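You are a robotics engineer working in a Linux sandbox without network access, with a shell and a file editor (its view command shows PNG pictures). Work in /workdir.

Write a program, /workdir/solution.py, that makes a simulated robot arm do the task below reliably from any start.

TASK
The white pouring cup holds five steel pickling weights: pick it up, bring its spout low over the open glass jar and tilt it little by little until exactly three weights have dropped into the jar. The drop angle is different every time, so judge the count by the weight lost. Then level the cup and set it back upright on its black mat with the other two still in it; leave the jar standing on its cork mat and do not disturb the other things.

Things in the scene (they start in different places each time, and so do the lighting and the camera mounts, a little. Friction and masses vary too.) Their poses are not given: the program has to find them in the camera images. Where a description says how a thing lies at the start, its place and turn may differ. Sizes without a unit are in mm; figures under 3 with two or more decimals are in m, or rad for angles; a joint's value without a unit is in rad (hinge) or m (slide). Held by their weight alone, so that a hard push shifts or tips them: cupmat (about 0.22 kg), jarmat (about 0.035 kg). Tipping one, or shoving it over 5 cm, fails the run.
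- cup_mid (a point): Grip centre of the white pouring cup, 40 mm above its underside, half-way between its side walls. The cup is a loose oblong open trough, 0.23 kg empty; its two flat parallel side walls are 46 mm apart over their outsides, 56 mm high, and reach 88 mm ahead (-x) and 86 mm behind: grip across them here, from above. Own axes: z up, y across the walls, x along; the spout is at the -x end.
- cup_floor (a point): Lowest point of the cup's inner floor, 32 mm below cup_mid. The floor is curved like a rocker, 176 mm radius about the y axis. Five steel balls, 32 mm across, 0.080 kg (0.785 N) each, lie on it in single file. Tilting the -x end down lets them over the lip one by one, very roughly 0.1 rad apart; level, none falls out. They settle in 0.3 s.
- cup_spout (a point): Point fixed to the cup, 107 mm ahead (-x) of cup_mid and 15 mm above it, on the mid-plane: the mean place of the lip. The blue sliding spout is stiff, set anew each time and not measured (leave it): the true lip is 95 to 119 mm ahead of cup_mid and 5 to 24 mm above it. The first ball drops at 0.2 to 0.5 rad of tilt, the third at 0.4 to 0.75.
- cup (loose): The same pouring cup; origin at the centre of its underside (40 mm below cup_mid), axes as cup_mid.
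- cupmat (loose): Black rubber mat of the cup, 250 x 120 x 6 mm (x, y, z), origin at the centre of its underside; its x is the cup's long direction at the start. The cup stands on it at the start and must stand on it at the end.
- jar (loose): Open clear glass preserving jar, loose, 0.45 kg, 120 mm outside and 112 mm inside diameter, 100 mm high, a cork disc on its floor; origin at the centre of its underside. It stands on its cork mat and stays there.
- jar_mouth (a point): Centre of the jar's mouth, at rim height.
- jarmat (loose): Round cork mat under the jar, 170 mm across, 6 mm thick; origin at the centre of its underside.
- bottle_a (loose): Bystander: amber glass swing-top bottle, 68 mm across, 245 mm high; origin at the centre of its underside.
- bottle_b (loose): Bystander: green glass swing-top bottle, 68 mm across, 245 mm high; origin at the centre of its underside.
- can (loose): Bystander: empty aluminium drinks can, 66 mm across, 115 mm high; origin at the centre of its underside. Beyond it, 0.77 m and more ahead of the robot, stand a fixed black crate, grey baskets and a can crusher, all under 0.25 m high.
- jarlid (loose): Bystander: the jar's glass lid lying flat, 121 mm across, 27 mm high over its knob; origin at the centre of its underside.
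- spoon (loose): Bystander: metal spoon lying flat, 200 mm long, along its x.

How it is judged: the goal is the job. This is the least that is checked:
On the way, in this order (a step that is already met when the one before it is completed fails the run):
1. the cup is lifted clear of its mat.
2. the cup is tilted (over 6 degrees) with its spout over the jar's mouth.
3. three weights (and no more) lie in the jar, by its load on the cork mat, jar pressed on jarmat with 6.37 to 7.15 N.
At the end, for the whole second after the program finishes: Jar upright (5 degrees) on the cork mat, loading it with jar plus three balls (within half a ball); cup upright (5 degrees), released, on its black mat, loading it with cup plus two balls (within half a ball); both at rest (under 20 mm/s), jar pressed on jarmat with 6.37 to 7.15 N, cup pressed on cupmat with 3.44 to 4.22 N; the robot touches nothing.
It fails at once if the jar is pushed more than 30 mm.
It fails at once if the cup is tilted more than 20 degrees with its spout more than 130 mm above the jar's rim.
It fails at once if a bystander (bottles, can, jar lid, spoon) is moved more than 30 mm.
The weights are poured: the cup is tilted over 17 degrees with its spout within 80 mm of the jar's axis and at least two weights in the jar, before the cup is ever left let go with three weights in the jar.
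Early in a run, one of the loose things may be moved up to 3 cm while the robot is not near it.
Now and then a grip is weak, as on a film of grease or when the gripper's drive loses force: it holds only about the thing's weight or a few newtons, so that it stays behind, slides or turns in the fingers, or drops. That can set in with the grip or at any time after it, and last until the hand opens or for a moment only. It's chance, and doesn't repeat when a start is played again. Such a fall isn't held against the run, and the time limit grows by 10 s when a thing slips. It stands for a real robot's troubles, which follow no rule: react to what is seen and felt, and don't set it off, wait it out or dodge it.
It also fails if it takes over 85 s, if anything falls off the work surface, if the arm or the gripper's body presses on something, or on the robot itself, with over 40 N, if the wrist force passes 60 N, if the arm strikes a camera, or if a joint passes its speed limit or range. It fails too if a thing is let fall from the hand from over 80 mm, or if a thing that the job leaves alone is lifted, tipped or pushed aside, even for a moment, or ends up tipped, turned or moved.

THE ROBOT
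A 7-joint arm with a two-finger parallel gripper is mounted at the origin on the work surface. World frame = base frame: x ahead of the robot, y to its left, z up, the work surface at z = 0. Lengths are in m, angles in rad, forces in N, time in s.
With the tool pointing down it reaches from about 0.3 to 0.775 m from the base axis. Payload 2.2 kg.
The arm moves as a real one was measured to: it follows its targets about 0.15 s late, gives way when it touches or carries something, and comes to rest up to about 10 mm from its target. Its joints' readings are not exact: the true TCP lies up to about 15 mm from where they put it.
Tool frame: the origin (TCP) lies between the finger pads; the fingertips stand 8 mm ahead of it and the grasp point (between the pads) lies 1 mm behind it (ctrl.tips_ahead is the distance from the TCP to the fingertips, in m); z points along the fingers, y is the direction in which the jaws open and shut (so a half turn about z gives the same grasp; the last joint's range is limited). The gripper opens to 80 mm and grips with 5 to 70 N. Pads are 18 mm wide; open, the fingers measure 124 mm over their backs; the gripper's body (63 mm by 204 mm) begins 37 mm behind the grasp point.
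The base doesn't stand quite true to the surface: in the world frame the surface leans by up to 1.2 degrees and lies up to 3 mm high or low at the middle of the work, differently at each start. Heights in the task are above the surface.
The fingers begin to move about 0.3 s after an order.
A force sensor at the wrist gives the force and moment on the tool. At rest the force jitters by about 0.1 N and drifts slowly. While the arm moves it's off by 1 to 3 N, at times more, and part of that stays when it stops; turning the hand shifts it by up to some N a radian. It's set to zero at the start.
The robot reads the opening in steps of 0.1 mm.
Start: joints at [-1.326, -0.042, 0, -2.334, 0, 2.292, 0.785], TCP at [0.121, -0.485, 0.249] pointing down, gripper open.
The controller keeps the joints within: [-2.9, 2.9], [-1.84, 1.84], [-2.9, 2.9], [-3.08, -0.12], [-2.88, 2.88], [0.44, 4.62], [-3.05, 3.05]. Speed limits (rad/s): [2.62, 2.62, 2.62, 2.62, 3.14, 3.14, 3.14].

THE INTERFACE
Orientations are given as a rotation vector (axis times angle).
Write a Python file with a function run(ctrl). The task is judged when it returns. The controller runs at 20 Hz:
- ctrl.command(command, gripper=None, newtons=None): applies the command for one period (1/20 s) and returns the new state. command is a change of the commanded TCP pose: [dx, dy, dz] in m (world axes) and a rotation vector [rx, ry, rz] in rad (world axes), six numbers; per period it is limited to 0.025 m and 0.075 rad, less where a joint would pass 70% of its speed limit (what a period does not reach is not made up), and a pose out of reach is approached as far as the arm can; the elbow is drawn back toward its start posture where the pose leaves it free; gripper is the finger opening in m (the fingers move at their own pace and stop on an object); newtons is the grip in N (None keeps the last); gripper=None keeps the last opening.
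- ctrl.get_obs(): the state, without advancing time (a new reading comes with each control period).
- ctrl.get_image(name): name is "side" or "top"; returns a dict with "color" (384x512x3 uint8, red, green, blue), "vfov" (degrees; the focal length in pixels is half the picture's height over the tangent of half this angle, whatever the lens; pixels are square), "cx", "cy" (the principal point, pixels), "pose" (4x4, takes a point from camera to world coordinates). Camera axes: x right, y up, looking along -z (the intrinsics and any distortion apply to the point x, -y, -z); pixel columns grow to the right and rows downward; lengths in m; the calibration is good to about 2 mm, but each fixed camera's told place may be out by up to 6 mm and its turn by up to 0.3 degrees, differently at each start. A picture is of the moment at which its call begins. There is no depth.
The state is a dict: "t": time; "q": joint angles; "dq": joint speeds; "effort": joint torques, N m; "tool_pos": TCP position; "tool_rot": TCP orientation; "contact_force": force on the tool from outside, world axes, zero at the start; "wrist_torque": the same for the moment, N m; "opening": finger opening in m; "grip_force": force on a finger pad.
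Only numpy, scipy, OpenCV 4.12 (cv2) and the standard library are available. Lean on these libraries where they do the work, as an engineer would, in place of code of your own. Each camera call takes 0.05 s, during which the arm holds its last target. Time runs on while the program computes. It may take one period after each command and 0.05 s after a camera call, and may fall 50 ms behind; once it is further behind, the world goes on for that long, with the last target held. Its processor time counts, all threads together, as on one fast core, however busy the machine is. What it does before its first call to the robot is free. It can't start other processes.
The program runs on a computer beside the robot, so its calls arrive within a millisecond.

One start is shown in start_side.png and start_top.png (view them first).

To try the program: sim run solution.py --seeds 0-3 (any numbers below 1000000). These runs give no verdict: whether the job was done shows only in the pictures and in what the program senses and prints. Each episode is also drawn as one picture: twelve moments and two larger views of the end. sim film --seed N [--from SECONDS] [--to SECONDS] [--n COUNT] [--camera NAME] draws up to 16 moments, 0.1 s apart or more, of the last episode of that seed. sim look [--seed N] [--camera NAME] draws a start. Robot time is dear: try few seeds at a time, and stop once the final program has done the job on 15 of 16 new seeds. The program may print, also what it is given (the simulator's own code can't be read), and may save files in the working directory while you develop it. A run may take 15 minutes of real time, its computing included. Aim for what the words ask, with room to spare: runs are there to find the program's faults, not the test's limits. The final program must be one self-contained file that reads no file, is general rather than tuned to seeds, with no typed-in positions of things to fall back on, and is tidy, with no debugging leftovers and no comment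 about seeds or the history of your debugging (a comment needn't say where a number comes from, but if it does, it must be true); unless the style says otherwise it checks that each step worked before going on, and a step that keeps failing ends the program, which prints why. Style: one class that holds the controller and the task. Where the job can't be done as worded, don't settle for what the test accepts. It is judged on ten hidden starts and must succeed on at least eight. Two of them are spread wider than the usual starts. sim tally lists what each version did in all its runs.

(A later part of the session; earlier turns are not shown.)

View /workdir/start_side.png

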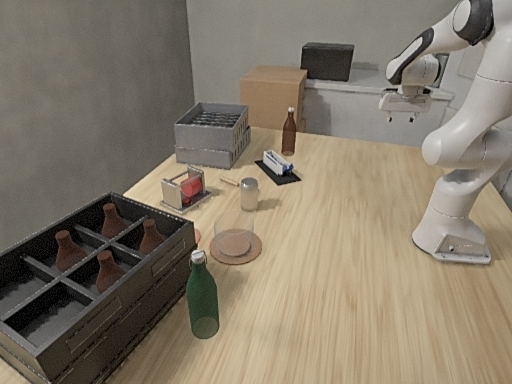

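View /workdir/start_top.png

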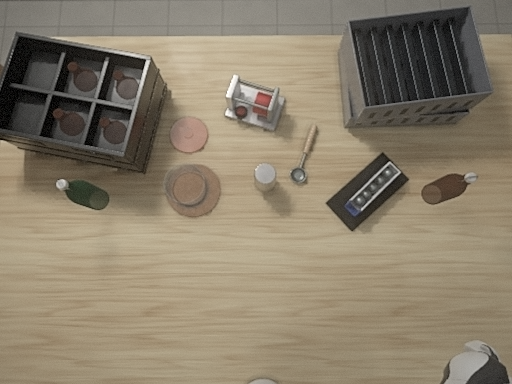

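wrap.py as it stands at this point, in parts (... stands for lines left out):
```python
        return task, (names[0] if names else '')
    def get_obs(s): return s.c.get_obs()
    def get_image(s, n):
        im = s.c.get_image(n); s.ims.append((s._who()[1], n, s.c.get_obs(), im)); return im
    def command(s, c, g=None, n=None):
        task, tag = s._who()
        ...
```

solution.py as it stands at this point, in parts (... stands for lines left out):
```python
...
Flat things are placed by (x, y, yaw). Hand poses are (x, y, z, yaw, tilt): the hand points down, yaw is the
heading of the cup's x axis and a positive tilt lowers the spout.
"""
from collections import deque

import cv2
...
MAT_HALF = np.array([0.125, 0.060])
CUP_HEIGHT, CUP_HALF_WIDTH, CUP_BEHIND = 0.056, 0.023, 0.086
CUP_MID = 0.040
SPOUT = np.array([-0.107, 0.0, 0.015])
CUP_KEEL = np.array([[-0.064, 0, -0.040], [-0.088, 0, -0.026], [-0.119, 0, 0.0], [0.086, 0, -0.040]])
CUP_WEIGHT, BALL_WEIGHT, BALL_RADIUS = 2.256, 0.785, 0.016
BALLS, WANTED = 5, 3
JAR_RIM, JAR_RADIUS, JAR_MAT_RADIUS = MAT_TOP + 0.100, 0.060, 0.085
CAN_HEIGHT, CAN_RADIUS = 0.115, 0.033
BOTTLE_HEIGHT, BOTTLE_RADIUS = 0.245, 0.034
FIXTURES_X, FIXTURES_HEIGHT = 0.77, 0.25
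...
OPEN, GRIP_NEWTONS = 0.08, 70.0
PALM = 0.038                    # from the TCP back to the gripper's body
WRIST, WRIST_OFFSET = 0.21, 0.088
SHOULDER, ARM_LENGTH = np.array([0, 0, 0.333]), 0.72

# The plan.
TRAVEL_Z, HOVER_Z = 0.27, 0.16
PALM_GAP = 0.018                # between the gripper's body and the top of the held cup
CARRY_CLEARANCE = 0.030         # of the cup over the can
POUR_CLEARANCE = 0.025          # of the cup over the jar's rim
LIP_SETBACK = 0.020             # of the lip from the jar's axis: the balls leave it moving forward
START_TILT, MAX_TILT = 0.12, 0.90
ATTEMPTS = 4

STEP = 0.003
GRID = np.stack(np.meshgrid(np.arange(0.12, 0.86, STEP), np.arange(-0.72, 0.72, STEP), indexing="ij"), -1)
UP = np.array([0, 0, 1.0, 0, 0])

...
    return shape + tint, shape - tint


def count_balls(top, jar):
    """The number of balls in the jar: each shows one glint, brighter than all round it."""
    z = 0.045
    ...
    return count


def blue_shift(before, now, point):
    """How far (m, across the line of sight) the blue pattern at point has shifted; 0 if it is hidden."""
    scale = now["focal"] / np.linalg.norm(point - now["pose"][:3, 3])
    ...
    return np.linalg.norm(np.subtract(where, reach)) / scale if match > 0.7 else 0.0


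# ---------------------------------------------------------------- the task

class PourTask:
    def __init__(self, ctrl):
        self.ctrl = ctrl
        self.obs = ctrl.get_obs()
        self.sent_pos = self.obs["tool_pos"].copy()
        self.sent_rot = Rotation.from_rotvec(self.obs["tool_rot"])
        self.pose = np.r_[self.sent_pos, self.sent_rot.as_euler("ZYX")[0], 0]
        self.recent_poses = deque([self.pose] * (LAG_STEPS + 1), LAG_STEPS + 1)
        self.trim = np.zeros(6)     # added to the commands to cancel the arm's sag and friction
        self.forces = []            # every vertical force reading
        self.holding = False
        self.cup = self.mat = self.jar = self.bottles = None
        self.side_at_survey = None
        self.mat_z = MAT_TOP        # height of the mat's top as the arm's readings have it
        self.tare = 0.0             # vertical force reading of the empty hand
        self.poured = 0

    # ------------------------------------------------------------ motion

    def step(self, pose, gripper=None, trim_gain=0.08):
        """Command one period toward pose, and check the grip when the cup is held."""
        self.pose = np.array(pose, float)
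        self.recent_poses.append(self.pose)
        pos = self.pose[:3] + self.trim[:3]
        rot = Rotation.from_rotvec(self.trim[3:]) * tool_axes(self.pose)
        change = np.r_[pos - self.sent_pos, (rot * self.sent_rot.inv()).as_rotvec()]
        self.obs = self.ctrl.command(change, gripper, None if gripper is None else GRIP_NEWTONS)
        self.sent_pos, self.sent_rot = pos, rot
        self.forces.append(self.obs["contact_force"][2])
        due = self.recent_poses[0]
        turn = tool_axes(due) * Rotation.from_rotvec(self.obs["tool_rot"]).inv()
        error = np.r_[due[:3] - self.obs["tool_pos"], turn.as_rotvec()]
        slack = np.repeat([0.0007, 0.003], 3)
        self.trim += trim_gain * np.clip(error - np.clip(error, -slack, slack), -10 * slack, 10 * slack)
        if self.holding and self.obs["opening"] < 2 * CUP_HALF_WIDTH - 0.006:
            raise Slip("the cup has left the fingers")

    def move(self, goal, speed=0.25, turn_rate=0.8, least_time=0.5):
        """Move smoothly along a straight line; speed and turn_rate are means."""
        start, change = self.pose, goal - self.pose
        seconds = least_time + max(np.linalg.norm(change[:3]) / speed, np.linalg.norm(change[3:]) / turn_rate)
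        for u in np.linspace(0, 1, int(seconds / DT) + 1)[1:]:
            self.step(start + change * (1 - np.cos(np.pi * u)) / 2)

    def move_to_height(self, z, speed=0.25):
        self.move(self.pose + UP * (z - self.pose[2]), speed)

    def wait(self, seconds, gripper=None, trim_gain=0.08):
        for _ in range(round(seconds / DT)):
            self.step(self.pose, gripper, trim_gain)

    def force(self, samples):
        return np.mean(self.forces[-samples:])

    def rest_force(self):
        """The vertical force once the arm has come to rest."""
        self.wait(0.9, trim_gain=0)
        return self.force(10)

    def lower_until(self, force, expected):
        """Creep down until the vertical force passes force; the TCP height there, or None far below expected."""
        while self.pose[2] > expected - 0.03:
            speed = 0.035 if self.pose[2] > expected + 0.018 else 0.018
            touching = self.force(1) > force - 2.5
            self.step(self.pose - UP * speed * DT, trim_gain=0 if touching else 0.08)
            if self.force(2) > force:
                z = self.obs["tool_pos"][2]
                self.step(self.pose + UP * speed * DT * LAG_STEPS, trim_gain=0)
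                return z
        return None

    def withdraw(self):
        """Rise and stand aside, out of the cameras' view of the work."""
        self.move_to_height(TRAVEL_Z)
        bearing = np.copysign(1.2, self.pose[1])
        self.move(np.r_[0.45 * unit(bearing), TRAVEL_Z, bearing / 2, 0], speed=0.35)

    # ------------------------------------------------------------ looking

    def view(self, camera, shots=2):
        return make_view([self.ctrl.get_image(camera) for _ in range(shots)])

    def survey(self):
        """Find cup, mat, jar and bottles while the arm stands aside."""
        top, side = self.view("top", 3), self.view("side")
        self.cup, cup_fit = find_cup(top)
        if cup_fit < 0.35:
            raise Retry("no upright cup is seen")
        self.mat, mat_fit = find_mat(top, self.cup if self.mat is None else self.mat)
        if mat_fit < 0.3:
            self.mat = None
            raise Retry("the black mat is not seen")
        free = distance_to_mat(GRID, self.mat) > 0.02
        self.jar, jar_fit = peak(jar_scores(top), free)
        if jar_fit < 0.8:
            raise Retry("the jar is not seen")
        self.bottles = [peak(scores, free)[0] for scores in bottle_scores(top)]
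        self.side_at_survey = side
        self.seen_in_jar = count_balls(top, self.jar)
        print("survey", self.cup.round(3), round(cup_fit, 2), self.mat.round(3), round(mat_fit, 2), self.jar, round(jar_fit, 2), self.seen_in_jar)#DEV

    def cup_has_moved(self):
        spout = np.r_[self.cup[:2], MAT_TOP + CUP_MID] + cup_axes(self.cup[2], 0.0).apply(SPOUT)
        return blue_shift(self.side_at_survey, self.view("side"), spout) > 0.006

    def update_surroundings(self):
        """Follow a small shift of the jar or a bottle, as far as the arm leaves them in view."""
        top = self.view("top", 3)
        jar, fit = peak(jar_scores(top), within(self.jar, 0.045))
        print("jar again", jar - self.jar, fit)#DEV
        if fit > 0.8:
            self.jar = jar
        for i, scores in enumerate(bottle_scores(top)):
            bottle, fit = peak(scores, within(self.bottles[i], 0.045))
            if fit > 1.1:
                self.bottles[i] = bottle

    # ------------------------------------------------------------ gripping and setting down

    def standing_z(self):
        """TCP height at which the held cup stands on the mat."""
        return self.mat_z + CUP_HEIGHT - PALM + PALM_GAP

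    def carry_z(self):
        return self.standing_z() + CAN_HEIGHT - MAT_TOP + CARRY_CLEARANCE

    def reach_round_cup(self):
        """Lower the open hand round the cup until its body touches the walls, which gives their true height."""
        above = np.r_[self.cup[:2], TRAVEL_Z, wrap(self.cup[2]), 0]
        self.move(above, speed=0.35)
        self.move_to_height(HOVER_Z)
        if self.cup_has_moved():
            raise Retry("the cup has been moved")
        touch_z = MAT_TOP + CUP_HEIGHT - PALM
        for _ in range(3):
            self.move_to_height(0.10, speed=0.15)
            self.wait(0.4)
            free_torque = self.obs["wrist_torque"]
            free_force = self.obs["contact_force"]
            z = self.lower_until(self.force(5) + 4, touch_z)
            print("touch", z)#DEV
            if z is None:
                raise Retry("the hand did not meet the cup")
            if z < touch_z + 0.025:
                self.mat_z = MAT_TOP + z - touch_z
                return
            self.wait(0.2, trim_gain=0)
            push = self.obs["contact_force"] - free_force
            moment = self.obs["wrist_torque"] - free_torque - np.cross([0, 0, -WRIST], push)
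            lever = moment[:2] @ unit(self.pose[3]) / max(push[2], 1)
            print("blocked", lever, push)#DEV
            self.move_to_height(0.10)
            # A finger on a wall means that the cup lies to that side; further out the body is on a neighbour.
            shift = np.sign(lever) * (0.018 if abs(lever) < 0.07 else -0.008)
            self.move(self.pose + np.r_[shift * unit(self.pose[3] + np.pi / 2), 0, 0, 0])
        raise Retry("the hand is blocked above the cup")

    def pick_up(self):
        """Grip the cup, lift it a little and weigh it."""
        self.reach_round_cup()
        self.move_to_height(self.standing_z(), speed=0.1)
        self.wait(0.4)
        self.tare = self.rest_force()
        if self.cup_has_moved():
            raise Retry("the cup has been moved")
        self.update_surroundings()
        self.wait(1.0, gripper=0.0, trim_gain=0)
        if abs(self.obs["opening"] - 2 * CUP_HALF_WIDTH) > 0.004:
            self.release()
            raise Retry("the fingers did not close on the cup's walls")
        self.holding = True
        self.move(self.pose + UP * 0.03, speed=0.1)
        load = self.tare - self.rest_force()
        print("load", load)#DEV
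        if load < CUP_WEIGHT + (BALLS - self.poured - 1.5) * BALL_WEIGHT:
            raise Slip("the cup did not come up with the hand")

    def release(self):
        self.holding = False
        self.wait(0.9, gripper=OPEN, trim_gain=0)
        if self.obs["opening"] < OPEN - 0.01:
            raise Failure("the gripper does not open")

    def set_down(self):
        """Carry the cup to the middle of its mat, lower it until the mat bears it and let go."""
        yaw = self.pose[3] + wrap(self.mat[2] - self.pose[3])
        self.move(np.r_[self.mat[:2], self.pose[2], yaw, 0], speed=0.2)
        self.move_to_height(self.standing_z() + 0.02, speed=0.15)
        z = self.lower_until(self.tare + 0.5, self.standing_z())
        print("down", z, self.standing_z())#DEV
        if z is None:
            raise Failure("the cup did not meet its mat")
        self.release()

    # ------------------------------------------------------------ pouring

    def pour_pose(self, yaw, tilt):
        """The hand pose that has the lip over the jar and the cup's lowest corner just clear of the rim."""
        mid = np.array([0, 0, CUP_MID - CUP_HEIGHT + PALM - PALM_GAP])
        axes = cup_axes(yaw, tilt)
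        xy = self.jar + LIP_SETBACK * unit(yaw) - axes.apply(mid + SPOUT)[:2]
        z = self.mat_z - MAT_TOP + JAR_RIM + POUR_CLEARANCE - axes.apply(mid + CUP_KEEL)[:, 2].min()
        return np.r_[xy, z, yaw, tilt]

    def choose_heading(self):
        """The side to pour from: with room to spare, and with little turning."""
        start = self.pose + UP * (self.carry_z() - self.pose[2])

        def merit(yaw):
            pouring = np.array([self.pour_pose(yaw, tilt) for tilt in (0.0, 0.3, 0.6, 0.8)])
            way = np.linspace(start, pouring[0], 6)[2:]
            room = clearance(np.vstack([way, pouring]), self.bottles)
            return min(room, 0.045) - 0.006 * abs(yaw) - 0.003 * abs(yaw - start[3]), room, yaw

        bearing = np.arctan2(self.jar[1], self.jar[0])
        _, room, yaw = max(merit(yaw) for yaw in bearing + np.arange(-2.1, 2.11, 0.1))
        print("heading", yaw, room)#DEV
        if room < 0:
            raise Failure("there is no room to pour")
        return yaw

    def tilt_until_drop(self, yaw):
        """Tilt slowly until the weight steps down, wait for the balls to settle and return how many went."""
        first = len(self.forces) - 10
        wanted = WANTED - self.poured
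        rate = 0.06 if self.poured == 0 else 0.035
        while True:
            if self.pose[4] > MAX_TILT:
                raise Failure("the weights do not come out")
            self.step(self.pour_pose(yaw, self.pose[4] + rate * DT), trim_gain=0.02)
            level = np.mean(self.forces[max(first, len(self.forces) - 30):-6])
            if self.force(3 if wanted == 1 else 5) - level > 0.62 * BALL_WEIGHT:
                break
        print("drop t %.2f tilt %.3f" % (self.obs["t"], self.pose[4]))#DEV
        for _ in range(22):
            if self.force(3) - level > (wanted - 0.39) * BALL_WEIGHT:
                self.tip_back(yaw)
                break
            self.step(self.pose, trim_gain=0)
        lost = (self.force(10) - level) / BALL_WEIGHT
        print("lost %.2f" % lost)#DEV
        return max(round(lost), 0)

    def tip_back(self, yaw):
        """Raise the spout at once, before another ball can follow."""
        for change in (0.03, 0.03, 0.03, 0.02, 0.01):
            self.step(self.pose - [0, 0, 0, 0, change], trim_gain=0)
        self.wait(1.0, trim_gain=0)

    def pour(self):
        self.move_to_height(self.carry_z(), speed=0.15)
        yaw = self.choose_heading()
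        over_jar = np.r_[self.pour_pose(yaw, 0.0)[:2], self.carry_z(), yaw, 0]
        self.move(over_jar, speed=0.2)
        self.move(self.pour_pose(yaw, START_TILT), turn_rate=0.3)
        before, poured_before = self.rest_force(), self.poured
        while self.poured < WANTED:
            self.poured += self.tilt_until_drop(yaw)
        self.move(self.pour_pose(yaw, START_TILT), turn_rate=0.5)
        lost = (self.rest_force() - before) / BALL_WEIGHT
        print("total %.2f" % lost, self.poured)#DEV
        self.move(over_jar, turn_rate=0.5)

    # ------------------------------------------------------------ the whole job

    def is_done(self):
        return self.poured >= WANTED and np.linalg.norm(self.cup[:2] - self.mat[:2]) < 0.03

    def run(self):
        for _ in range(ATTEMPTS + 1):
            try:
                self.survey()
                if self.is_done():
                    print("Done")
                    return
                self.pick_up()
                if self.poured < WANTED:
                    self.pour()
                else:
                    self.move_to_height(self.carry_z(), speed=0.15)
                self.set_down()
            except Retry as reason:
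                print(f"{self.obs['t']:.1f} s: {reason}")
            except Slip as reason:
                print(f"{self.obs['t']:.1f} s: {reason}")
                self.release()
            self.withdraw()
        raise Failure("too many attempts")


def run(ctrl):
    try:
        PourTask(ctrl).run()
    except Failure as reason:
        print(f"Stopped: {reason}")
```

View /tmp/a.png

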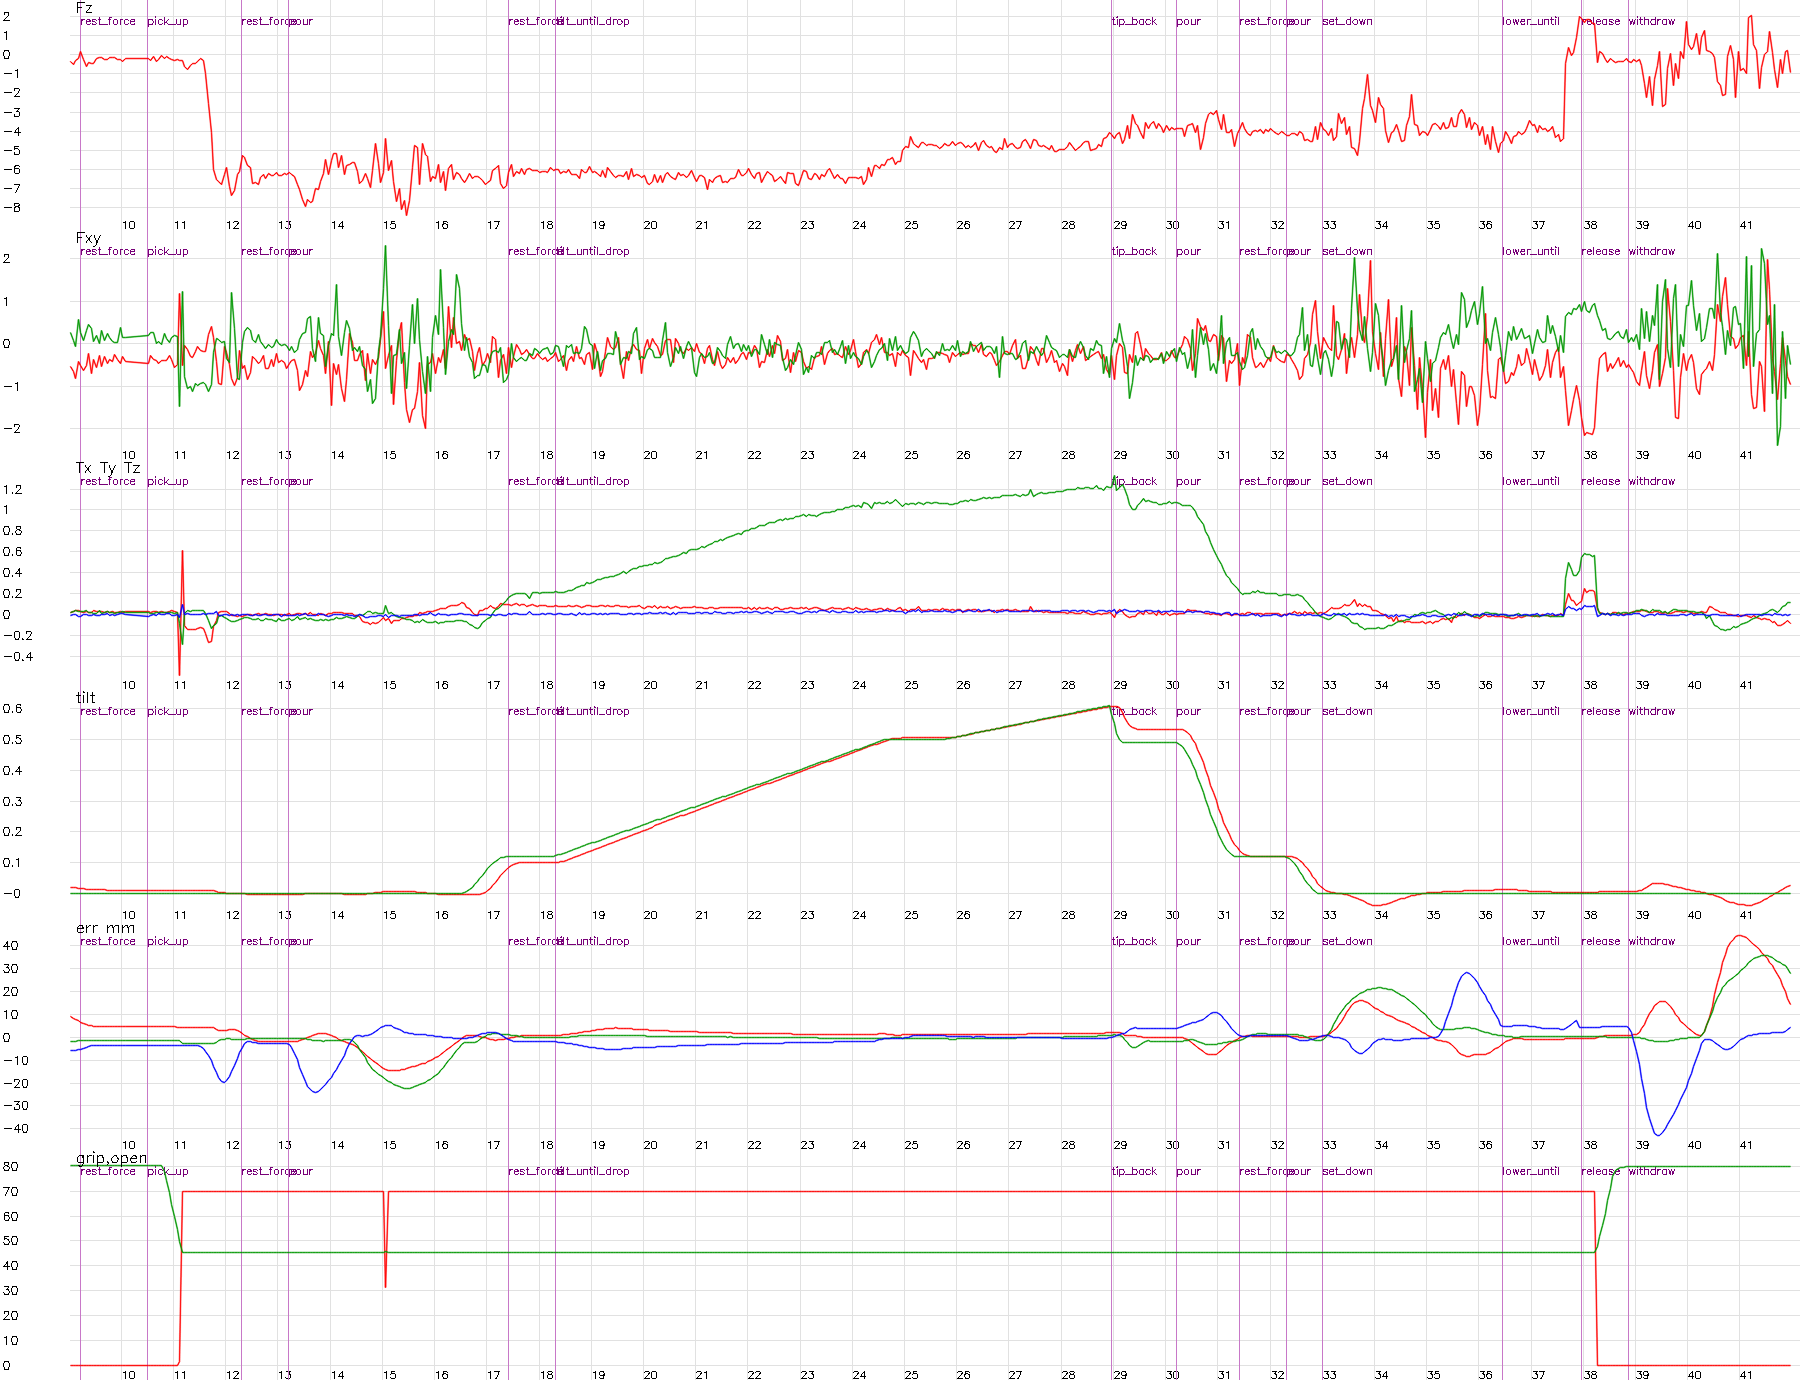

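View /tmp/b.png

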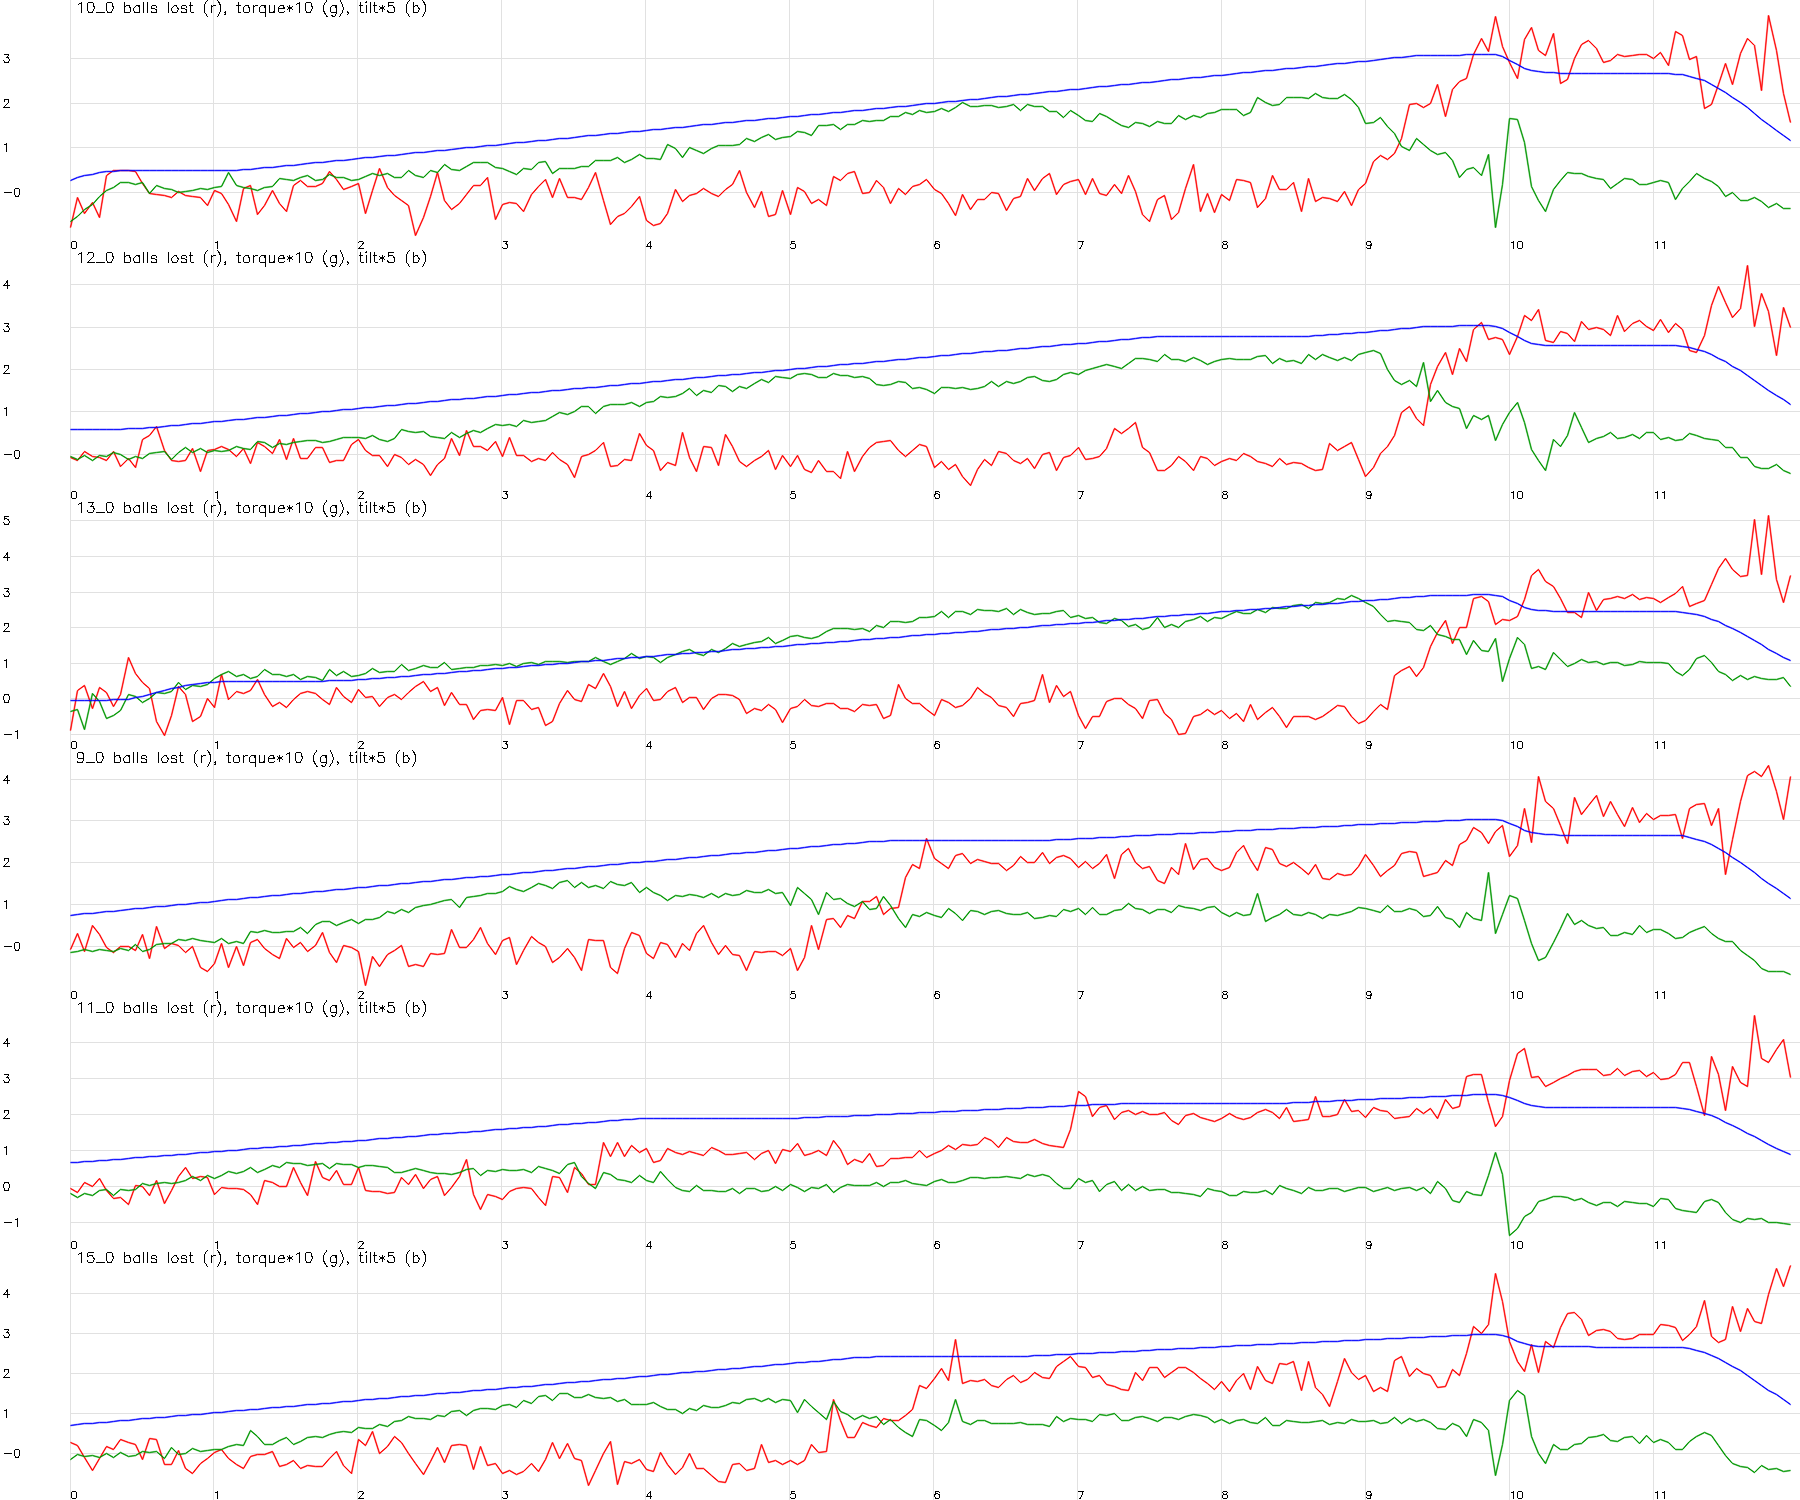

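```bash
cd /workdir; cp solution.py v2.py; python3 - <<'E'
s=open('solution.py').read()
a=s.index('def blue_shift');b=s.index('# ---------------------------------------------------------------- the task')
s=s[:a]+'''def spout_patch(side, point):
    """The blue round a point, as a picture with SPOUT_PIXEL metres to the pixel."""
    zoom = np.linalg.norm(point - side["pose"][:3, 3]) / side["focal"] / SPOUT_PIXEL
    warp = np.c_[zoom * np.eye(2), 40 - zoom * project(side, point)]
    return np.clip(cv2.warpAffine(side["blue"], warp, (81, 81)), 0, 0.4)


def spout_shift(before, now):
    """How far (m, across the line of sight) the spout has shifted between two patches; 0 if it is hidden."""
    margin = 22
    pattern = before[margin:-margin, margin:-margin]
    _, match, _, where = cv2.minMaxLoc(cv2.matchTemplate(now, pattern, cv2.TM_CCOEFF_NORMED))
    if min(pattern.max(), now.max()) < 0.15 or match < 0.7:
        return 0.0
    return SPOUT_PIXEL * np.linalg.norm(np.subtract(where, margin))


'''+s[b:]
s=s.replace('''def count_balls(top, jar):''','''def follow(scores, last):
    """Where a thing last seen at last is now: it has shifted only if a place nearby fits clearly better."""
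    place, fit = peak(scores, within(last, 0.045))
    return place if fit > peak(scores, within(last, STEP))[1] + 0.25 else last


def count_balls(top, jar):''')
s=s.replace("STEP = 0.003\n","SPOUT_PIXEL = 0.002\nSTEP = 0.003\n")
s=s.replace("START_TILT, MAX_TILT = 0.12, 0.90\nATTEMPTS = 4","START_TILT, MAX_TILT = 0.12, 0.90\nATTEMPTS = 5")
s=s.replace("SPOUT = np.array","CUP_BASE = np.array([[x, y] for x in (-0.064, CUP_BEHIND) for y in (-CUP_HALF_WIDTH, CUP_HALF_WIDTH)])\nSPOUT = np.array")
s=s.replace("CARRY_CLEARANCE =","MID_IN_HAND = np.array([0, 0, CUP_MID - CUP_HEIGHT + PALM - PALM_GAP])\nCARRY_CLEARANCE =")
s=s.replace("CAN_HEIGHT, CAN_RADIUS = 0.115, 0.033","CAN_HEIGHT = 0.115")
s=s[:s.index('class PourTask')]+'''class PourTask:
    def __init__(self, ctrl):
        self.ctrl = ctrl
        self.obs = ctrl.get_obs()
        self.sent_pos = self.obs["tool_pos"].copy()
        self.sent_rot = Rotation.from_rotvec(self.obs["tool_rot"])
        self.pose = np.r_[self.sent_pos, self.sent_rot.as_euler("ZYX")[0], 0]
        self.recent_poses = deque([self.pose] * (LAG_STEPS + 1), LAG_STEPS + 1)
        self.trim = np.zeros(6)     # added to the commands to cancel the arm's sag and friction
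        self.history = [self.obs]

        self.cup = self.mat = self.jar = self.bottles = None
        self.resting_spout = None   # side view of the spout at the last survey
        self.held_spout = None      # side view of the spout in the hand, with the hand's pose then
        self.spout_doubts = 0       # successive views in which the spout was out of place
        self.holding = False
        self.watching = False       # whether the grip is checked for weakness and slip
        self.mat_z = MAT_TOP        # height of the mat's top as the arm's readings have it
        self.tare = 0.0             # vertical force reading of the empty hand
        self.poured = 0
        self.seen_in_jar = 0
        self.left_in_cup = BALLS

    def report(self, message):
        print(f"{self.obs['t']:5.1f} s: {message}")

    # ------------------------------------------------------------ motion

    def step(self, pose, gripper=None, trim_gain=0.08):
        """Command one period toward pose, and check the force and the grip."""
        self.pose = np.array(pose, float)
        self.recent_poses.append(self.pose)
        pos = self.pose[:3] + self.trim[:3]
        rot = Rotation.from_rotvec(self.trim[3:]) * tool_axes(self.pose)
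        change = np.r_[pos - self.sent_pos, (rot * self.sent_rot.inv()).as_rotvec()]
        self.obs = self.ctrl.command(change, gripper, None if gripper is None else GRIP_NEWTONS)
        self.history.append(self.obs)
        self.sent_pos, self.sent_rot = pos, rot

        due = self.recent_poses[0]
        turn = tool_axes(due) * Rotation.from_rotvec(self.obs["tool_rot"]).inv()
        error = np.r_[due[:3] - self.obs["tool_pos"], turn.as_rotvec()]
        slack = np.repeat([0.0007, 0.003], 3)
        self.trim += trim_gain * np.clip(error - np.clip(error, -slack, slack), -10 * slack, 10 * slack)

        if all(np.linalg.norm(obs["contact_force"]) > 32 for obs in self.history[-2:]):
            raise Failure("the hand has run into something")
        if self.holding:
            self.check_grip()

    def move(self, goal, speed=0.25, turn_rate=0.8):
        """Move smoothly along a straight line."""
        start, change = self.pose, goal - self.pose
        seconds = 0.5 + max(np.linalg.norm(change[:3]) / speed, np.linalg.norm(change[3:]) / turn_rate)
        for u in np.linspace(0, 1, int(seconds / DT) + 1)[1:]:
            self.step(start + change * (1 - np.cos(np.pi * u)) / 2)

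    def move_to_height(self, z, speed=0.25):
        self.move(self.pose + UP * (z - self.pose[2]), speed)

    def wait(self, seconds, gripper=None, trim_gain=0.08):
        for _ in range(round(seconds / DT)):
            self.step(self.pose, gripper, trim_gain)

    def force(self, samples, before=0):
        """Mean vertical force over some readings, leaving out the latest `before`."""
        end = len(self.history) - before
        return np.mean([obs["contact_force"][2] for obs in self.history[end - samples:end]])

    def rest_force(self):
        """The vertical force once the arm has come to rest."""
        self.wait(1.0, trim_gain=0)
        return self.force(10)

    def lower_until(self, force, expected):
        """Go down, slowing near the expected height, until the vertical force passes force.

        Returns the state at the touch, or None if there was none.
        """
        speed = 0.0
        while self.pose[2] > expected - 0.03:
            speed = min(speed + 0.015, np.interp(self.pose[2] - expected, [0.014, 0.025, 0.06, 0.08],
                                                 [0.018, 0.035, 0.035, 0.10]))
            self.step(self.pose - UP * speed * DT, trim_gain=0 if self.force(1) > force - 2.5 else 0.08)
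            if self.force(2) > force:
                touch = self.obs
                self.step(self.pose + UP * speed * DT * LAG_STEPS, trim_gain=0)
                return touch
        return None

    def withdraw(self):
        """Rise and stand aside, out of the cameras' view of the work."""
        self.move(np.r_[self.pose[:2], TRAVEL_Z, self.pose[3], 0])
        bearing = np.copysign(1.2, self.pose[1])
        self.move(np.r_[0.45 * unit(bearing), TRAVEL_Z, bearing / 2, 0], speed=0.35)

    # ------------------------------------------------------------ looking

    def view(self, camera, shots):
        return make_view([self.ctrl.get_image(camera) for _ in range(shots)])

    def view_resting_spout(self):
        spout = np.r_[self.cup[:2], MAT_TOP + CUP_MID] + cup_axes(self.cup[2], 0.0).apply(SPOUT)
        return spout_patch(self.view("side", 2), spout)

    def view_held_spout(self):
        spout = (MID_IN_HAND + SPOUT) * [1, -1, -1]
        return spout_patch(self.view("side", 1),
                           self.obs["tool_pos"] + Rotation.from_rotvec(self.obs["tool_rot"]).apply(spout))

    def survey(self):
        """Find cup, mat, jar and bottles while the arm stands aside."""
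        top = self.view("top", 3)
        self.cup, cup_fit = find_cup(top)
        if cup_fit < 0.35:
            raise Retry("no upright cup is seen")
        mat, mat_fit = find_mat(top, self.cup if self.mat is None else self.mat)
        if mat_fit < 0.3:
            raise Retry("the black mat is not seen")
        self.mat = mat
        if self.jar is None:
            free = distance_to_mat(GRID, mat) > 0.02
            jar, jar_fit = peak(jar_scores(top), free)
            if jar_fit < 0.8:
                raise Retry("the jar is not seen")
            self.jar = jar
            self.bottles = [peak(scores, free)[0] for scores in bottle_scores(top)]
        else:
            self.update_surroundings(top)
        self.resting_spout = self.view_resting_spout()
        print("survey", self.cup.round(3), round(cup_fit, 2), self.mat.round(3), round(mat_fit, 2), self.jar.round(3))#DEV

    def update_surroundings(self, top):
        self.jar = follow(jar_scores(top), self.jar)
        self.bottles = [follow(scores, last) for scores, last in zip(bottle_scores(top), self.bottles)]
        self.seen_in_jar = count_balls(top, self.jar)

    def check_cup_in_place(self):
        if spout_shift(self.resting_spout, self.view_resting_spout()) > 0.006:
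            raise Retry("the cup has been moved")

    def cup_is_on_mat(self):
        return distance_to_mat(placed(self.cup, CUP_BASE), self.mat).max() < 0.002

    # ------------------------------------------------------------ gripping and setting down

    def standing_z(self):
        """TCP height at which the held cup stands on the mat."""
        return self.mat_z + CUP_MID - MID_IN_HAND[2]

    def carry_z(self):
        return self.standing_z() + CAN_HEIGHT - MAT_TOP + CARRY_CLEARANCE

    def check_grip(self):
        """Raise Slip if the fingers are empty or have lost force, or if the spout is seen to shift in the hand."""
        if self.obs["opening"] < 2 * CUP_HALF_WIDTH - 0.006:
            self.holding = False
            raise Slip("the cup has left the fingers")
        if not self.watching:
            return
        if all(obs["grip_force"] < GRIP_NEWTONS / 3 for obs in self.history[-2:]):
            raise Slip("the grip has lost its force")
        if len(self.history) % 6 == 0 or self.spout_doubts:
            reference, pose = self.held_spout
            patch = self.view_held_spout()
            self.dev_shifts = getattr(self, "dev_shifts", []) + [round(1000 * spout_shift(reference, patch))]#DEV
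            self.spout_doubts = self.spout_doubts + 1 if spout_shift(reference, patch) > 0.013 else 0
            if self.spout_doubts > 2:
                raise Slip("the cup has slid or turned in the fingers")
            # The spout looks different from another place or angle, so the reference is renewed on the way.
            if not self.spout_doubts and np.linalg.norm((self.pose - pose) / [0.1, 0.1, 0.1, 0.2, 0.2]) > 1:
                self.held_spout = patch, self.pose

    def reach_round_cup(self):
        """Lower the open hand round the cup until its body touches the walls; returns the TCP height there."""
        bearing = np.arctan2(self.cup[1], self.cup[0])
        yaw = bearing + wrap(self.cup[2] - bearing)
        if yaw - bearing < LEAST_TURN:
            raise Failure("the wrist cannot turn to the cup")
        self.move(np.r_[self.cup[:2], TRAVEL_Z, yaw, 0], speed=0.35)
        self.move_to_height(HOVER_Z)
        self.check_cup_in_place()
        expected = MAT_TOP + CUP_HEIGHT - PALM
        for _ in range(3):
            self.move_to_height(0.10, speed=0.15)
            self.wait(0.4)
            free = self.obs
            touch = self.lower_until(self.force(5) + 4, expected)
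            if touch is None:
                raise Retry("the hand did not meet the cup")
            print("touch %.4f" % touch["tool_pos"][2])#DEV
            if touch["tool_pos"][2] < expected + 0.028:
                return touch["tool_pos"][2]
            push = touch["contact_force"] - free["contact_force"]
            moment = touch["wrist_torque"] - free["wrist_torque"] - np.cross([0, 0, -WRIST], push)
            lever = moment[:2] @ unit(yaw) / max(push[2], 1)
            print("blocked", lever, push)#DEV
            self.report("the hand is blocked above the cup; shifting sideways")
            self.move_to_height(0.10)
            # A finger on a wall means that the cup lies to that side; further out the body is on a neighbour.
            shift = np.sign(lever) * (0.018 if abs(lever) < 0.07 else -0.008)
            self.move(self.pose + np.r_[shift * unit(yaw + np.pi / 2), 0, 0, 0])
        raise Retry("the hand cannot get round the cup")

    def pick_up(self):
        """Grip the cup and lift it a little."""
        touch_z = self.reach_round_cup()
        self.mat_z = touch_z + PALM - CUP_HEIGHT + (0 if self.cup_is_on_mat() else MAT_TOP)
        self.move_to_height(touch_z + PALM_GAP, speed=0.1)
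        self.wait(0.3)
        self.tare = self.rest_force()
        self.check_cup_in_place()
        self.wait(0.9, gripper=0.0, trim_gain=0)
        if abs(self.obs["opening"] - 2 * CUP_HALF_WIDTH) > 0.004:
            self.release()
            raise Retry("the fingers did not close on the cup's walls")
        self.held_spout, self.spout_doubts = (self.view_held_spout(), self.pose), 0
        self.holding = self.watching = True
        self.move(self.pose + UP * 0.03, speed=0.1)

    def take_stock(self):
        """Weigh the held cup and look into the jar; with the drops felt, two of the three settle the count."""
        left = (self.tare - self.rest_force() - CUP_WEIGHT) / BALL_WEIGHT
        self.update_surroundings(self.view("top", 2))
        print("stock t %.1f" % self.obs["t"], self.poured, self.seen_in_jar, "%.2f" % (BALLS - left), self.jar.round(3))#DEV
        self.left_in_cup = round(left)
        self.poured = int(np.median([self.poured, self.seen_in_jar, BALLS - self.left_in_cup]))
        if abs(BALLS - self.poured - left) > 1.5:
            raise Slip("the load is not that of the cup with its weights")

    def return_to_mat(self, extra_height=0.0):
        """Level the cup, high enough to pass over everything, and bring it over the middle of its mat."""
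        z = self.carry_z() + extra_height
        self.move(np.r_[self.pose[:2], z, self.pose[3], 0], speed=0.15, turn_rate=0.6)
        self.move(np.r_[self.mat[:2], z, self.mat[2], 0], speed=0.2)

    def set_down(self):
        """Lower the cup until its weight is off the hand, and let go."""
        self.watching = False
        touch = self.lower_until(self.tare + 0.5, self.standing_z())
        if touch is None:
            raise Failure("the cup did not come to stand")
        print("down %.4f" % (touch["tool_pos"][2] - self.standing_z()), "shifts", max(getattr(self, "dev_shifts", [0])))#DEV
        self.release()

    def release(self):
        self.holding = self.watching = False
        self.wait(1.3 if self.obs["opening"] < CUP_HALF_WIDTH else 0.9, gripper=OPEN, trim_gain=0)
        if self.obs["opening"] < OPEN - 0.01:
            raise Failure("the gripper does not open")

    def recover(self):
        """After a slip, put the cup down if it is still in the fingers, and free the hand."""
        self.watching = False
        try:
            if self.holding:
                places = np.array([self.cup[:2], self.mat[:2]])
                if np.linalg.norm(places - self.pose[:2], axis=1).min() > 0.03:
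                    self.return_to_mat(extra_height=0.025)
                self.set_down()
                return
        except Slip as reason:
            self.report(reason)
        self.release()

    # ------------------------------------------------------------ pouring

    def pour_pose(self, yaw, tilt):
        """The hand pose that has the lip over the jar and the cup's lowest corner just clear of the rim."""
        axes = cup_axes(yaw, tilt)
        xy = self.jar + LIP_SETBACK * unit(yaw) - axes.apply(MID_IN_HAND + SPOUT)[:2]
        z = self.mat_z - MAT_TOP + JAR_RIM + POUR_CLEARANCE - axes.apply(MID_IN_HAND + CUP_KEEL)[:, 2].min()
        return np.r_[xy, z, yaw, tilt]

    def choose_heading(self):
        """The side to pour from: with room to spare, and with little turning."""
        def merit(yaw):
            pouring = np.array([self.pour_pose(yaw, tilt) for tilt in (0.0, 0.3, 0.6, 0.8)])
            way = np.linspace(self.pose, pouring[0], 6)[2:]
            room = clearance(np.vstack([way, pouring]), self.bottles)
            return min(room, 0.04) - 0.006 * abs(yaw) - 0.003 * abs(yaw - self.pose[3]), room, yaw

        bearing = np.arctan2(self.jar[1], self.jar[0])
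        _, room, yaw = max(merit(yaw) for yaw in bearing + np.arange(LEAST_TURN, MOST_TURN, 0.1))
        print("heading %.2f room %.3f" % (yaw, room))#DEV
        if room < -0.01:
            raise Failure("there is no room to pour")
        return yaw

    def tilt_until_drop(self, yaw):
        """Tilt slowly until the weight steps down, tip back and return how many balls went."""
        last = self.poured == WANTED - 1
        for steps in itertools.count(1):
            if self.pose[4] > MAX_TILT:
                raise Slip("the weights do not come out")
            rate = 0.04 if last and self.pose[4] > 0.35 else 0.06
            self.step(self.pour_pose(yaw, self.pose[4] + rate * DT), trim_gain=0.02)
            level = self.force(min(steps + 4, 40), before=6)
            if self.force(4) - level > 0.65 * BALL_WEIGHT:
                break
        print("drop t %.1f tilt %.3f" % (self.obs["t"], self.pose[4]), end=" ")#DEV
        # The balls can jam and then run out in a row: raising the spout at once keeps the next ones in.
        watching, self.watching = self.watching, False
        for change in (0.03, 0.03, 0.03, 0.02, 0.01):
            self.step(self.pose - [0, 0, 0, 0, change], trim_gain=0)
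        self.watching = watching
        lost = (self.rest_force() - level) / BALL_WEIGHT
        print("lost %.2f" % lost)#DEV
        return max(round(lost), 0)

    def pour(self):
        self.move_to_height(self.carry_z(), speed=0.15)
        yaw = self.choose_heading()
        self.move(np.r_[self.pour_pose(yaw, 0.0)[:2], self.carry_z(), yaw, 0], speed=0.2)
        self.move(self.pour_pose(yaw, START_TILT), turn_rate=0.3)
        self.wait(0.8)
        for _ in range(WANTED + 3):
            self.poured += self.tilt_until_drop(yaw)
            if self.poured >= WANTED:
                self.move(self.pour_pose(yaw, START_TILT), turn_rate=0.5)
                return
        raise Slip("the load keeps changing with no weight lost")

    # ------------------------------------------------------------ the whole job

    def handle_cup(self):
        """Pick the cup up, pour what is still owed and set it on its mat."""
        self.pick_up()
        self.take_stock()
        if self.poured >= WANTED:
            self.return_to_mat()
        for _ in range(2):
            if self.poured < WANTED:
                self.pour()
                self.return_to_mat()
                self.take_stock()
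        self.set_down()

    def run(self):
        for attempt in range(ATTEMPTS + 1):
            try:
                self.survey()
                if max(self.poured, self.seen_in_jar) >= WANTED and self.cup_is_on_mat():
                    break
                if attempt == ATTEMPTS:
                    raise Failure("too many attempts")
                self.handle_cup()
            except Retry as reason:
                if attempt == ATTEMPTS:
                    raise Failure(reason) from None
                self.report(reason)
            except Slip as reason:
                self.report(reason)
                self.recover()
            self.withdraw()
        if self.seen_in_jar != WANTED:
            raise Failure(f"{self.poured} weights were counted out, but {self.seen_in_jar} are seen in the jar")
        self.report(f"done: {WANTED} weights are in the jar and the cup stands on its mat")


def run(ctrl):
    try:
        PourTask(ctrl).run()
    except Failure as reason:
        print(f"Stopped: {reason}")
'''
s=s.replace("from collections import deque","import itertools\nfrom collections import deque")
s=s.replace("SHOULDER, ARM_LENGTH =","LEAST_TURN, MOST_TURN = -2.1, 2.8   # of the hand's yaw from the arm's bearing\nSHOULDER, ARM_LENGTH =")
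s=s.replace("        self.left_in_cup = BALLS\n","").replace("        self.left_in_cup = round(left)\n","").replace("BALLS - self.left_in_cup]","BALLS - round(left)]")
open('solution.py','w').write(s)
w=open('wrap.py').read()
w=w.replace("im = s.c.get_image(n); s.ims.append((s._who()[1], n, s.c.get_obs(), im))","o = s.c.get_obs(); im = s.c.get_image(n); s.ims.append((s._who()[1], n, o, im))")
open('wrap.py','w').write(w)
E
cat > ik.py <<'E'
# offline check of the chosen pour headings against the joint ranges
from solution import *
import pickle,glob,io,contextlib
A=[0,0,0,.0825,-.0825,0,.088];D=[.333,0,.316,0,.384,0,.2104];AL=np.array([0,-1,1,1,-1,1,1])*np.pi/2
def fk(q):
    T=np.eye(4);Z=[];P=[]
    for i in range(7):
        c,s=np.cos(AL[i]),np.sin(AL[i]);t=q[i]-(np.pi/4 if i==6 else 0);ct,st=np.cos(t),np.sin(t)
        T=T@np.array([[ct,-st,0,A[i]],[st*c,ct*c,-s,-s*D[i]],[st*s,ct*s,c,c*D[i]],[0,0,0,1]]);Z.append(T[:3,2]);P.append(T[:3,3])
    Z=np.array(Z);P=np.array(P);return T,np.vstack([np.cross(Z,P[-1]-P).T,Z.T]),P
q0=np.array([-1.326,-.042,0,-2.334,0,2.292,.785]);lo=np.array([-2.9,-1.84,-2.9,-3.08,-2.88,.44,-3.05]);hi=np.array([2.9,1.84,2.9,-.12,2.88,4.62,3.05])
def go(q,p):
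    for _ in range(4):
        T,J,_=fk(q);e=np.r_[p[:3]-T[:3,3],(tool_axes(p)*Rotation.from_matrix(T[:3,:3]).inv()).as_rotvec()]
        Ji=J.T@np.linalg.inv(J@J.T+1e-4*np.eye(6));n=np.zeros(7);n[2]=-.2*q[2];q=q+Ji@e+(np.eye(7)-Ji@J)@n
    return q,np.linalg.norm(e)
np.set_printoptions(precision=2,suppress=True)
for f in sorted(glob.glob('logs/r*_0.pkl')):
    L=pickle.load(open(f,'rb'))[0];Q=np.array([l['q'] for l in L]);print(f,'margin',np.minimum(Q-lo,hi-Q).min(0),'q3',Q[:,2].min().round(2),Q[:,2].max().round(2))
class C:
    def get_obs(s): return dict(tool_pos=np.zeros(3),tool_rot=np.array([np.pi,0,0]))
for x in (.36,.45,.55,.62,.68):
  for y in (-.38,-.25,-.08,.08,.25,.38):
    T=PourTask(C());T.jar=np.array([x,y]);T.bottles=[np.array([.6,.53]),np.array([.6,-.53])];T.pose=np.array([.52,-.2*np.sign(y),.18,0,0])
    with contextlib.redirect_stdout(io.StringIO()) as o:
        try: yaw=T.choose_heading()
        except Failure: yaw=None
    if yaw is None: print(x,y,'none',o.getvalue());continue
    path=np.vstack([np.linspace([.12,-.485,.25,-1.326,0],T.pose,15),np.linspace(T.pose,T.pour_pose(yaw,0.),20),[T.pour_pose(yaw,t) for t in np.arange(0,.8,.04)]])
    q=q0.copy();Q=[];E=0
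    for p in path: q,e=go(q,p);Q.append(q);E=max(E,e)
    Q=np.array(Q);print(x,y,o.getvalue().strip(),'margin',np.minimum(Q-lo,hi-Q).min(0),'err %.3f'%E,'rate %.1f'%(np.abs(np.diff(Q[-20:],axis=0)).max()/.04))
E
python3 ik.py
```

```text
logs/r10_0.pkl margin [1.57 1.2  2.3  0.3  2.59 1.57 1.66] q3 -0.36 0.6
logs/r11_0.pkl margin [1.57 1.27 2.28 0.31 1.98 1.61 1.6 ] q3 -0.18 0.62
logs/r12_0.pkl margin [1.57 1.06 2.58 0.59 2.01 1.6  0.64] q3 -0.29 0.32
logs/r13_0.pkl margin [1.57 1.3  2.47 0.56 2.08 1.64 1.1 ] q3 -0.43 0.39
logs/r14_0.pkl margin [1.57 1.21 2.5  0.56 2.13 1.71 2.26] q3 -0.35 0.4
logs/r15_0.pkl margin [1.57 1.09 2.22 0.58 2.19 1.45 1.35] q3 -0.68 0.3
logs/r4_0.pkl margin [1.57 1.18 2.16 0.26 2.09 1.71 0.82] q3 -0.47 0.74
logs/r5_0.pkl margin [1.57 1.23 2.49 0.53 2.18 1.74 2.08] q3 -0.41 0.4
logs/r6_0.pkl margin [1.57 1.3  2.31 0.34 2.38 1.53 1.62] q3 -0.11 0.59
logs/r7_0.pkl margin [1.57 1.23 2.47 0.55 2.5  1.52 0.15] q3 -0.42 0.43
logs/r8_0.pkl margin [1.57 1.25 2.29 0.29 2.24 1.67 1.64] q3 -0.17 0.61
logs/r9_0.pkl margin [1.57 1.29 2.52 0.52 2.13 1.76 0.47] q3 -0.38 0.37
0.36 -0.38 heading -0.01 room 0.067 margin [1.57 1.39 2.73 0.25 1.46 1.85 1.86] err 0.000 rate 2.6
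0.36 -0.25 heading -0.01 room 0.163 margin [1.57 1.39 2.73 0.25 1.15 1.7  1.76] err 0.000 rate 3.6
0.36 -0.08 heading -0.02 room 0.163 margin [1.57 1.39 2.73 0.25 0.38 1.46 1.29] err 0.000 rate 8.2
0.36 0.08 heading 0.02 room 0.163 margin [ 1.57  1.61  2.83  0.42  0.38  1.46 -0.28] err 0.000 rate 8.2
0.36 0.25 heading 0.01 room 0.163 margin [1.57 1.61 2.83 0.6  1.15 1.7  0.19] err 0.000 rate 3.6
0.36 0.38 heading 0.01 room 0.067 margin [1.57 1.43 2.82 0.6  1.46 1.85 0.32] err 0.000 rate 2.6
0.45 -0.38 heading 0.30 room 0.046 margin [1.57 1.31 2.73 0.25 1.68 1.83 1.86] err 0.000 rate 2.0
0.45 -0.25 heading -0.01 room 0.092 margin [1.57 1.39 2.73 0.25 1.25 1.66 1.86] err 0.000 rate 4.0
0.45 -0.08 heading 0.02 room 0.092 margin [1.57 1.39 2.46 0.25 0.65 1.41 1.56] err 0.001 rate 9.7
0.45 0.08 heading -0.02 room 0.092 margin [ 1.57  1.53  2.46  0.6   0.65  1.41 -0.01] err 0.001 rate 9.7
0.45 0.25 heading 0.01 room 0.092 margin [1.57 1.41 2.75 0.6  1.25 1.66 0.35] err 0.000 rate 4.0
0.45 0.38 heading -0.30 room 0.046 margin [1.57 1.31 2.83 0.6  1.68 1.83 0.36] err 0.000 rate 2.0
0.55 -0.38 heading 0.80 room 0.044 margin [1.57 1.2  2.73 0.25 1.95 1.72 1.86] err 0.000 rate 1.4
0.55 -0.25 heading -0.73 room 0.041 margin [1.57 1.12 2.41 0.25 1.99 1.42 1.08] err 0.000 rate 3.7
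0.55 -0.08 heading -0.74 room 0.042 margin [1.57 1.31 2.73 0.25 1.43 1.75 0.45] err 0.000 rate 3.3
0.55 0.08 heading 0.74 room 0.042 margin [1.57 1.31 2.76 0.6  1.43 1.75 2.02] err 0.000 rate 3.3
0.55 0.25 heading 0.73 room 0.041 margin [1.57 1.12 2.41 0.6  1.99 1.42 2.27] err 0.000 rate 3.7
0.55 0.38 heading -0.80 room 0.044 margin [1.57 1.2  2.83 0.6  1.95 1.72 0.3 ] err 0.000 rate 1.4
0.62 -0.38 heading 1.55 room 0.039 margin [1.57 1.04 2.73 0.25 2.27 1.11 1.56] err 0.000 rate 1.1
0.62 -0.25 heading 1.62 room 0.045 margin [1.57 1.26 2.73 0.25 2.21 1.29 1.54] err 0.000 rate 1.2
0.62 -0.08 heading 1.57 room 0.042 margin [1.57 1.39 2.73 0.25 2.05 1.54 1.66] err 0.000 rate 1.3
0.62 0.08 heading -1.57 room 0.042 margin [1.57 1.4  2.83 0.6  2.05 1.54 0.09] err 0.000 rate 1.3
0.62 0.25 heading -1.62 room 0.045 margin [ 1.57  1.26  2.83  0.6   2.21  1.29 -0.03] err 0.000 rate 1.2
0.62 0.38 heading -1.55 room 0.039 margin [ 1.57  1.04  2.83  0.6   2.27  1.11 -0.01] err 0.000 rate 1.1
0.68 -0.38 heading 1.69 room -0.009 margin [1.57 0.65 2.73 0.25 2.34 0.81 1.57] err 0.005 rate 3.7
0.68 -0.25 heading -2.45 room 0.046 margin [ 1.57  1.05  2.73  0.25  2.27  1.12 -0.01] err 0.000 rate 1.2
0.68 -0.08 heading 2.38 room 0.041 margin [1.57 1.15 2.73 0.25 2.48 0.98 1.22] err 0.000 rate 1.5
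0.68 0.08 heading 2.42 room 0.043 margin [1.57 1.17 2.83 0.6  2.37 1.08 1.37] err 0.000 rate 1.3
0.68 0.25 heading 2.45 room 0.046 margin [1.57 1.05 2.83 0.6  2.27 1.12 1.56] err 0.000 rate 1.2
0.68 0.38 none heading -1.59 room -0.016
```

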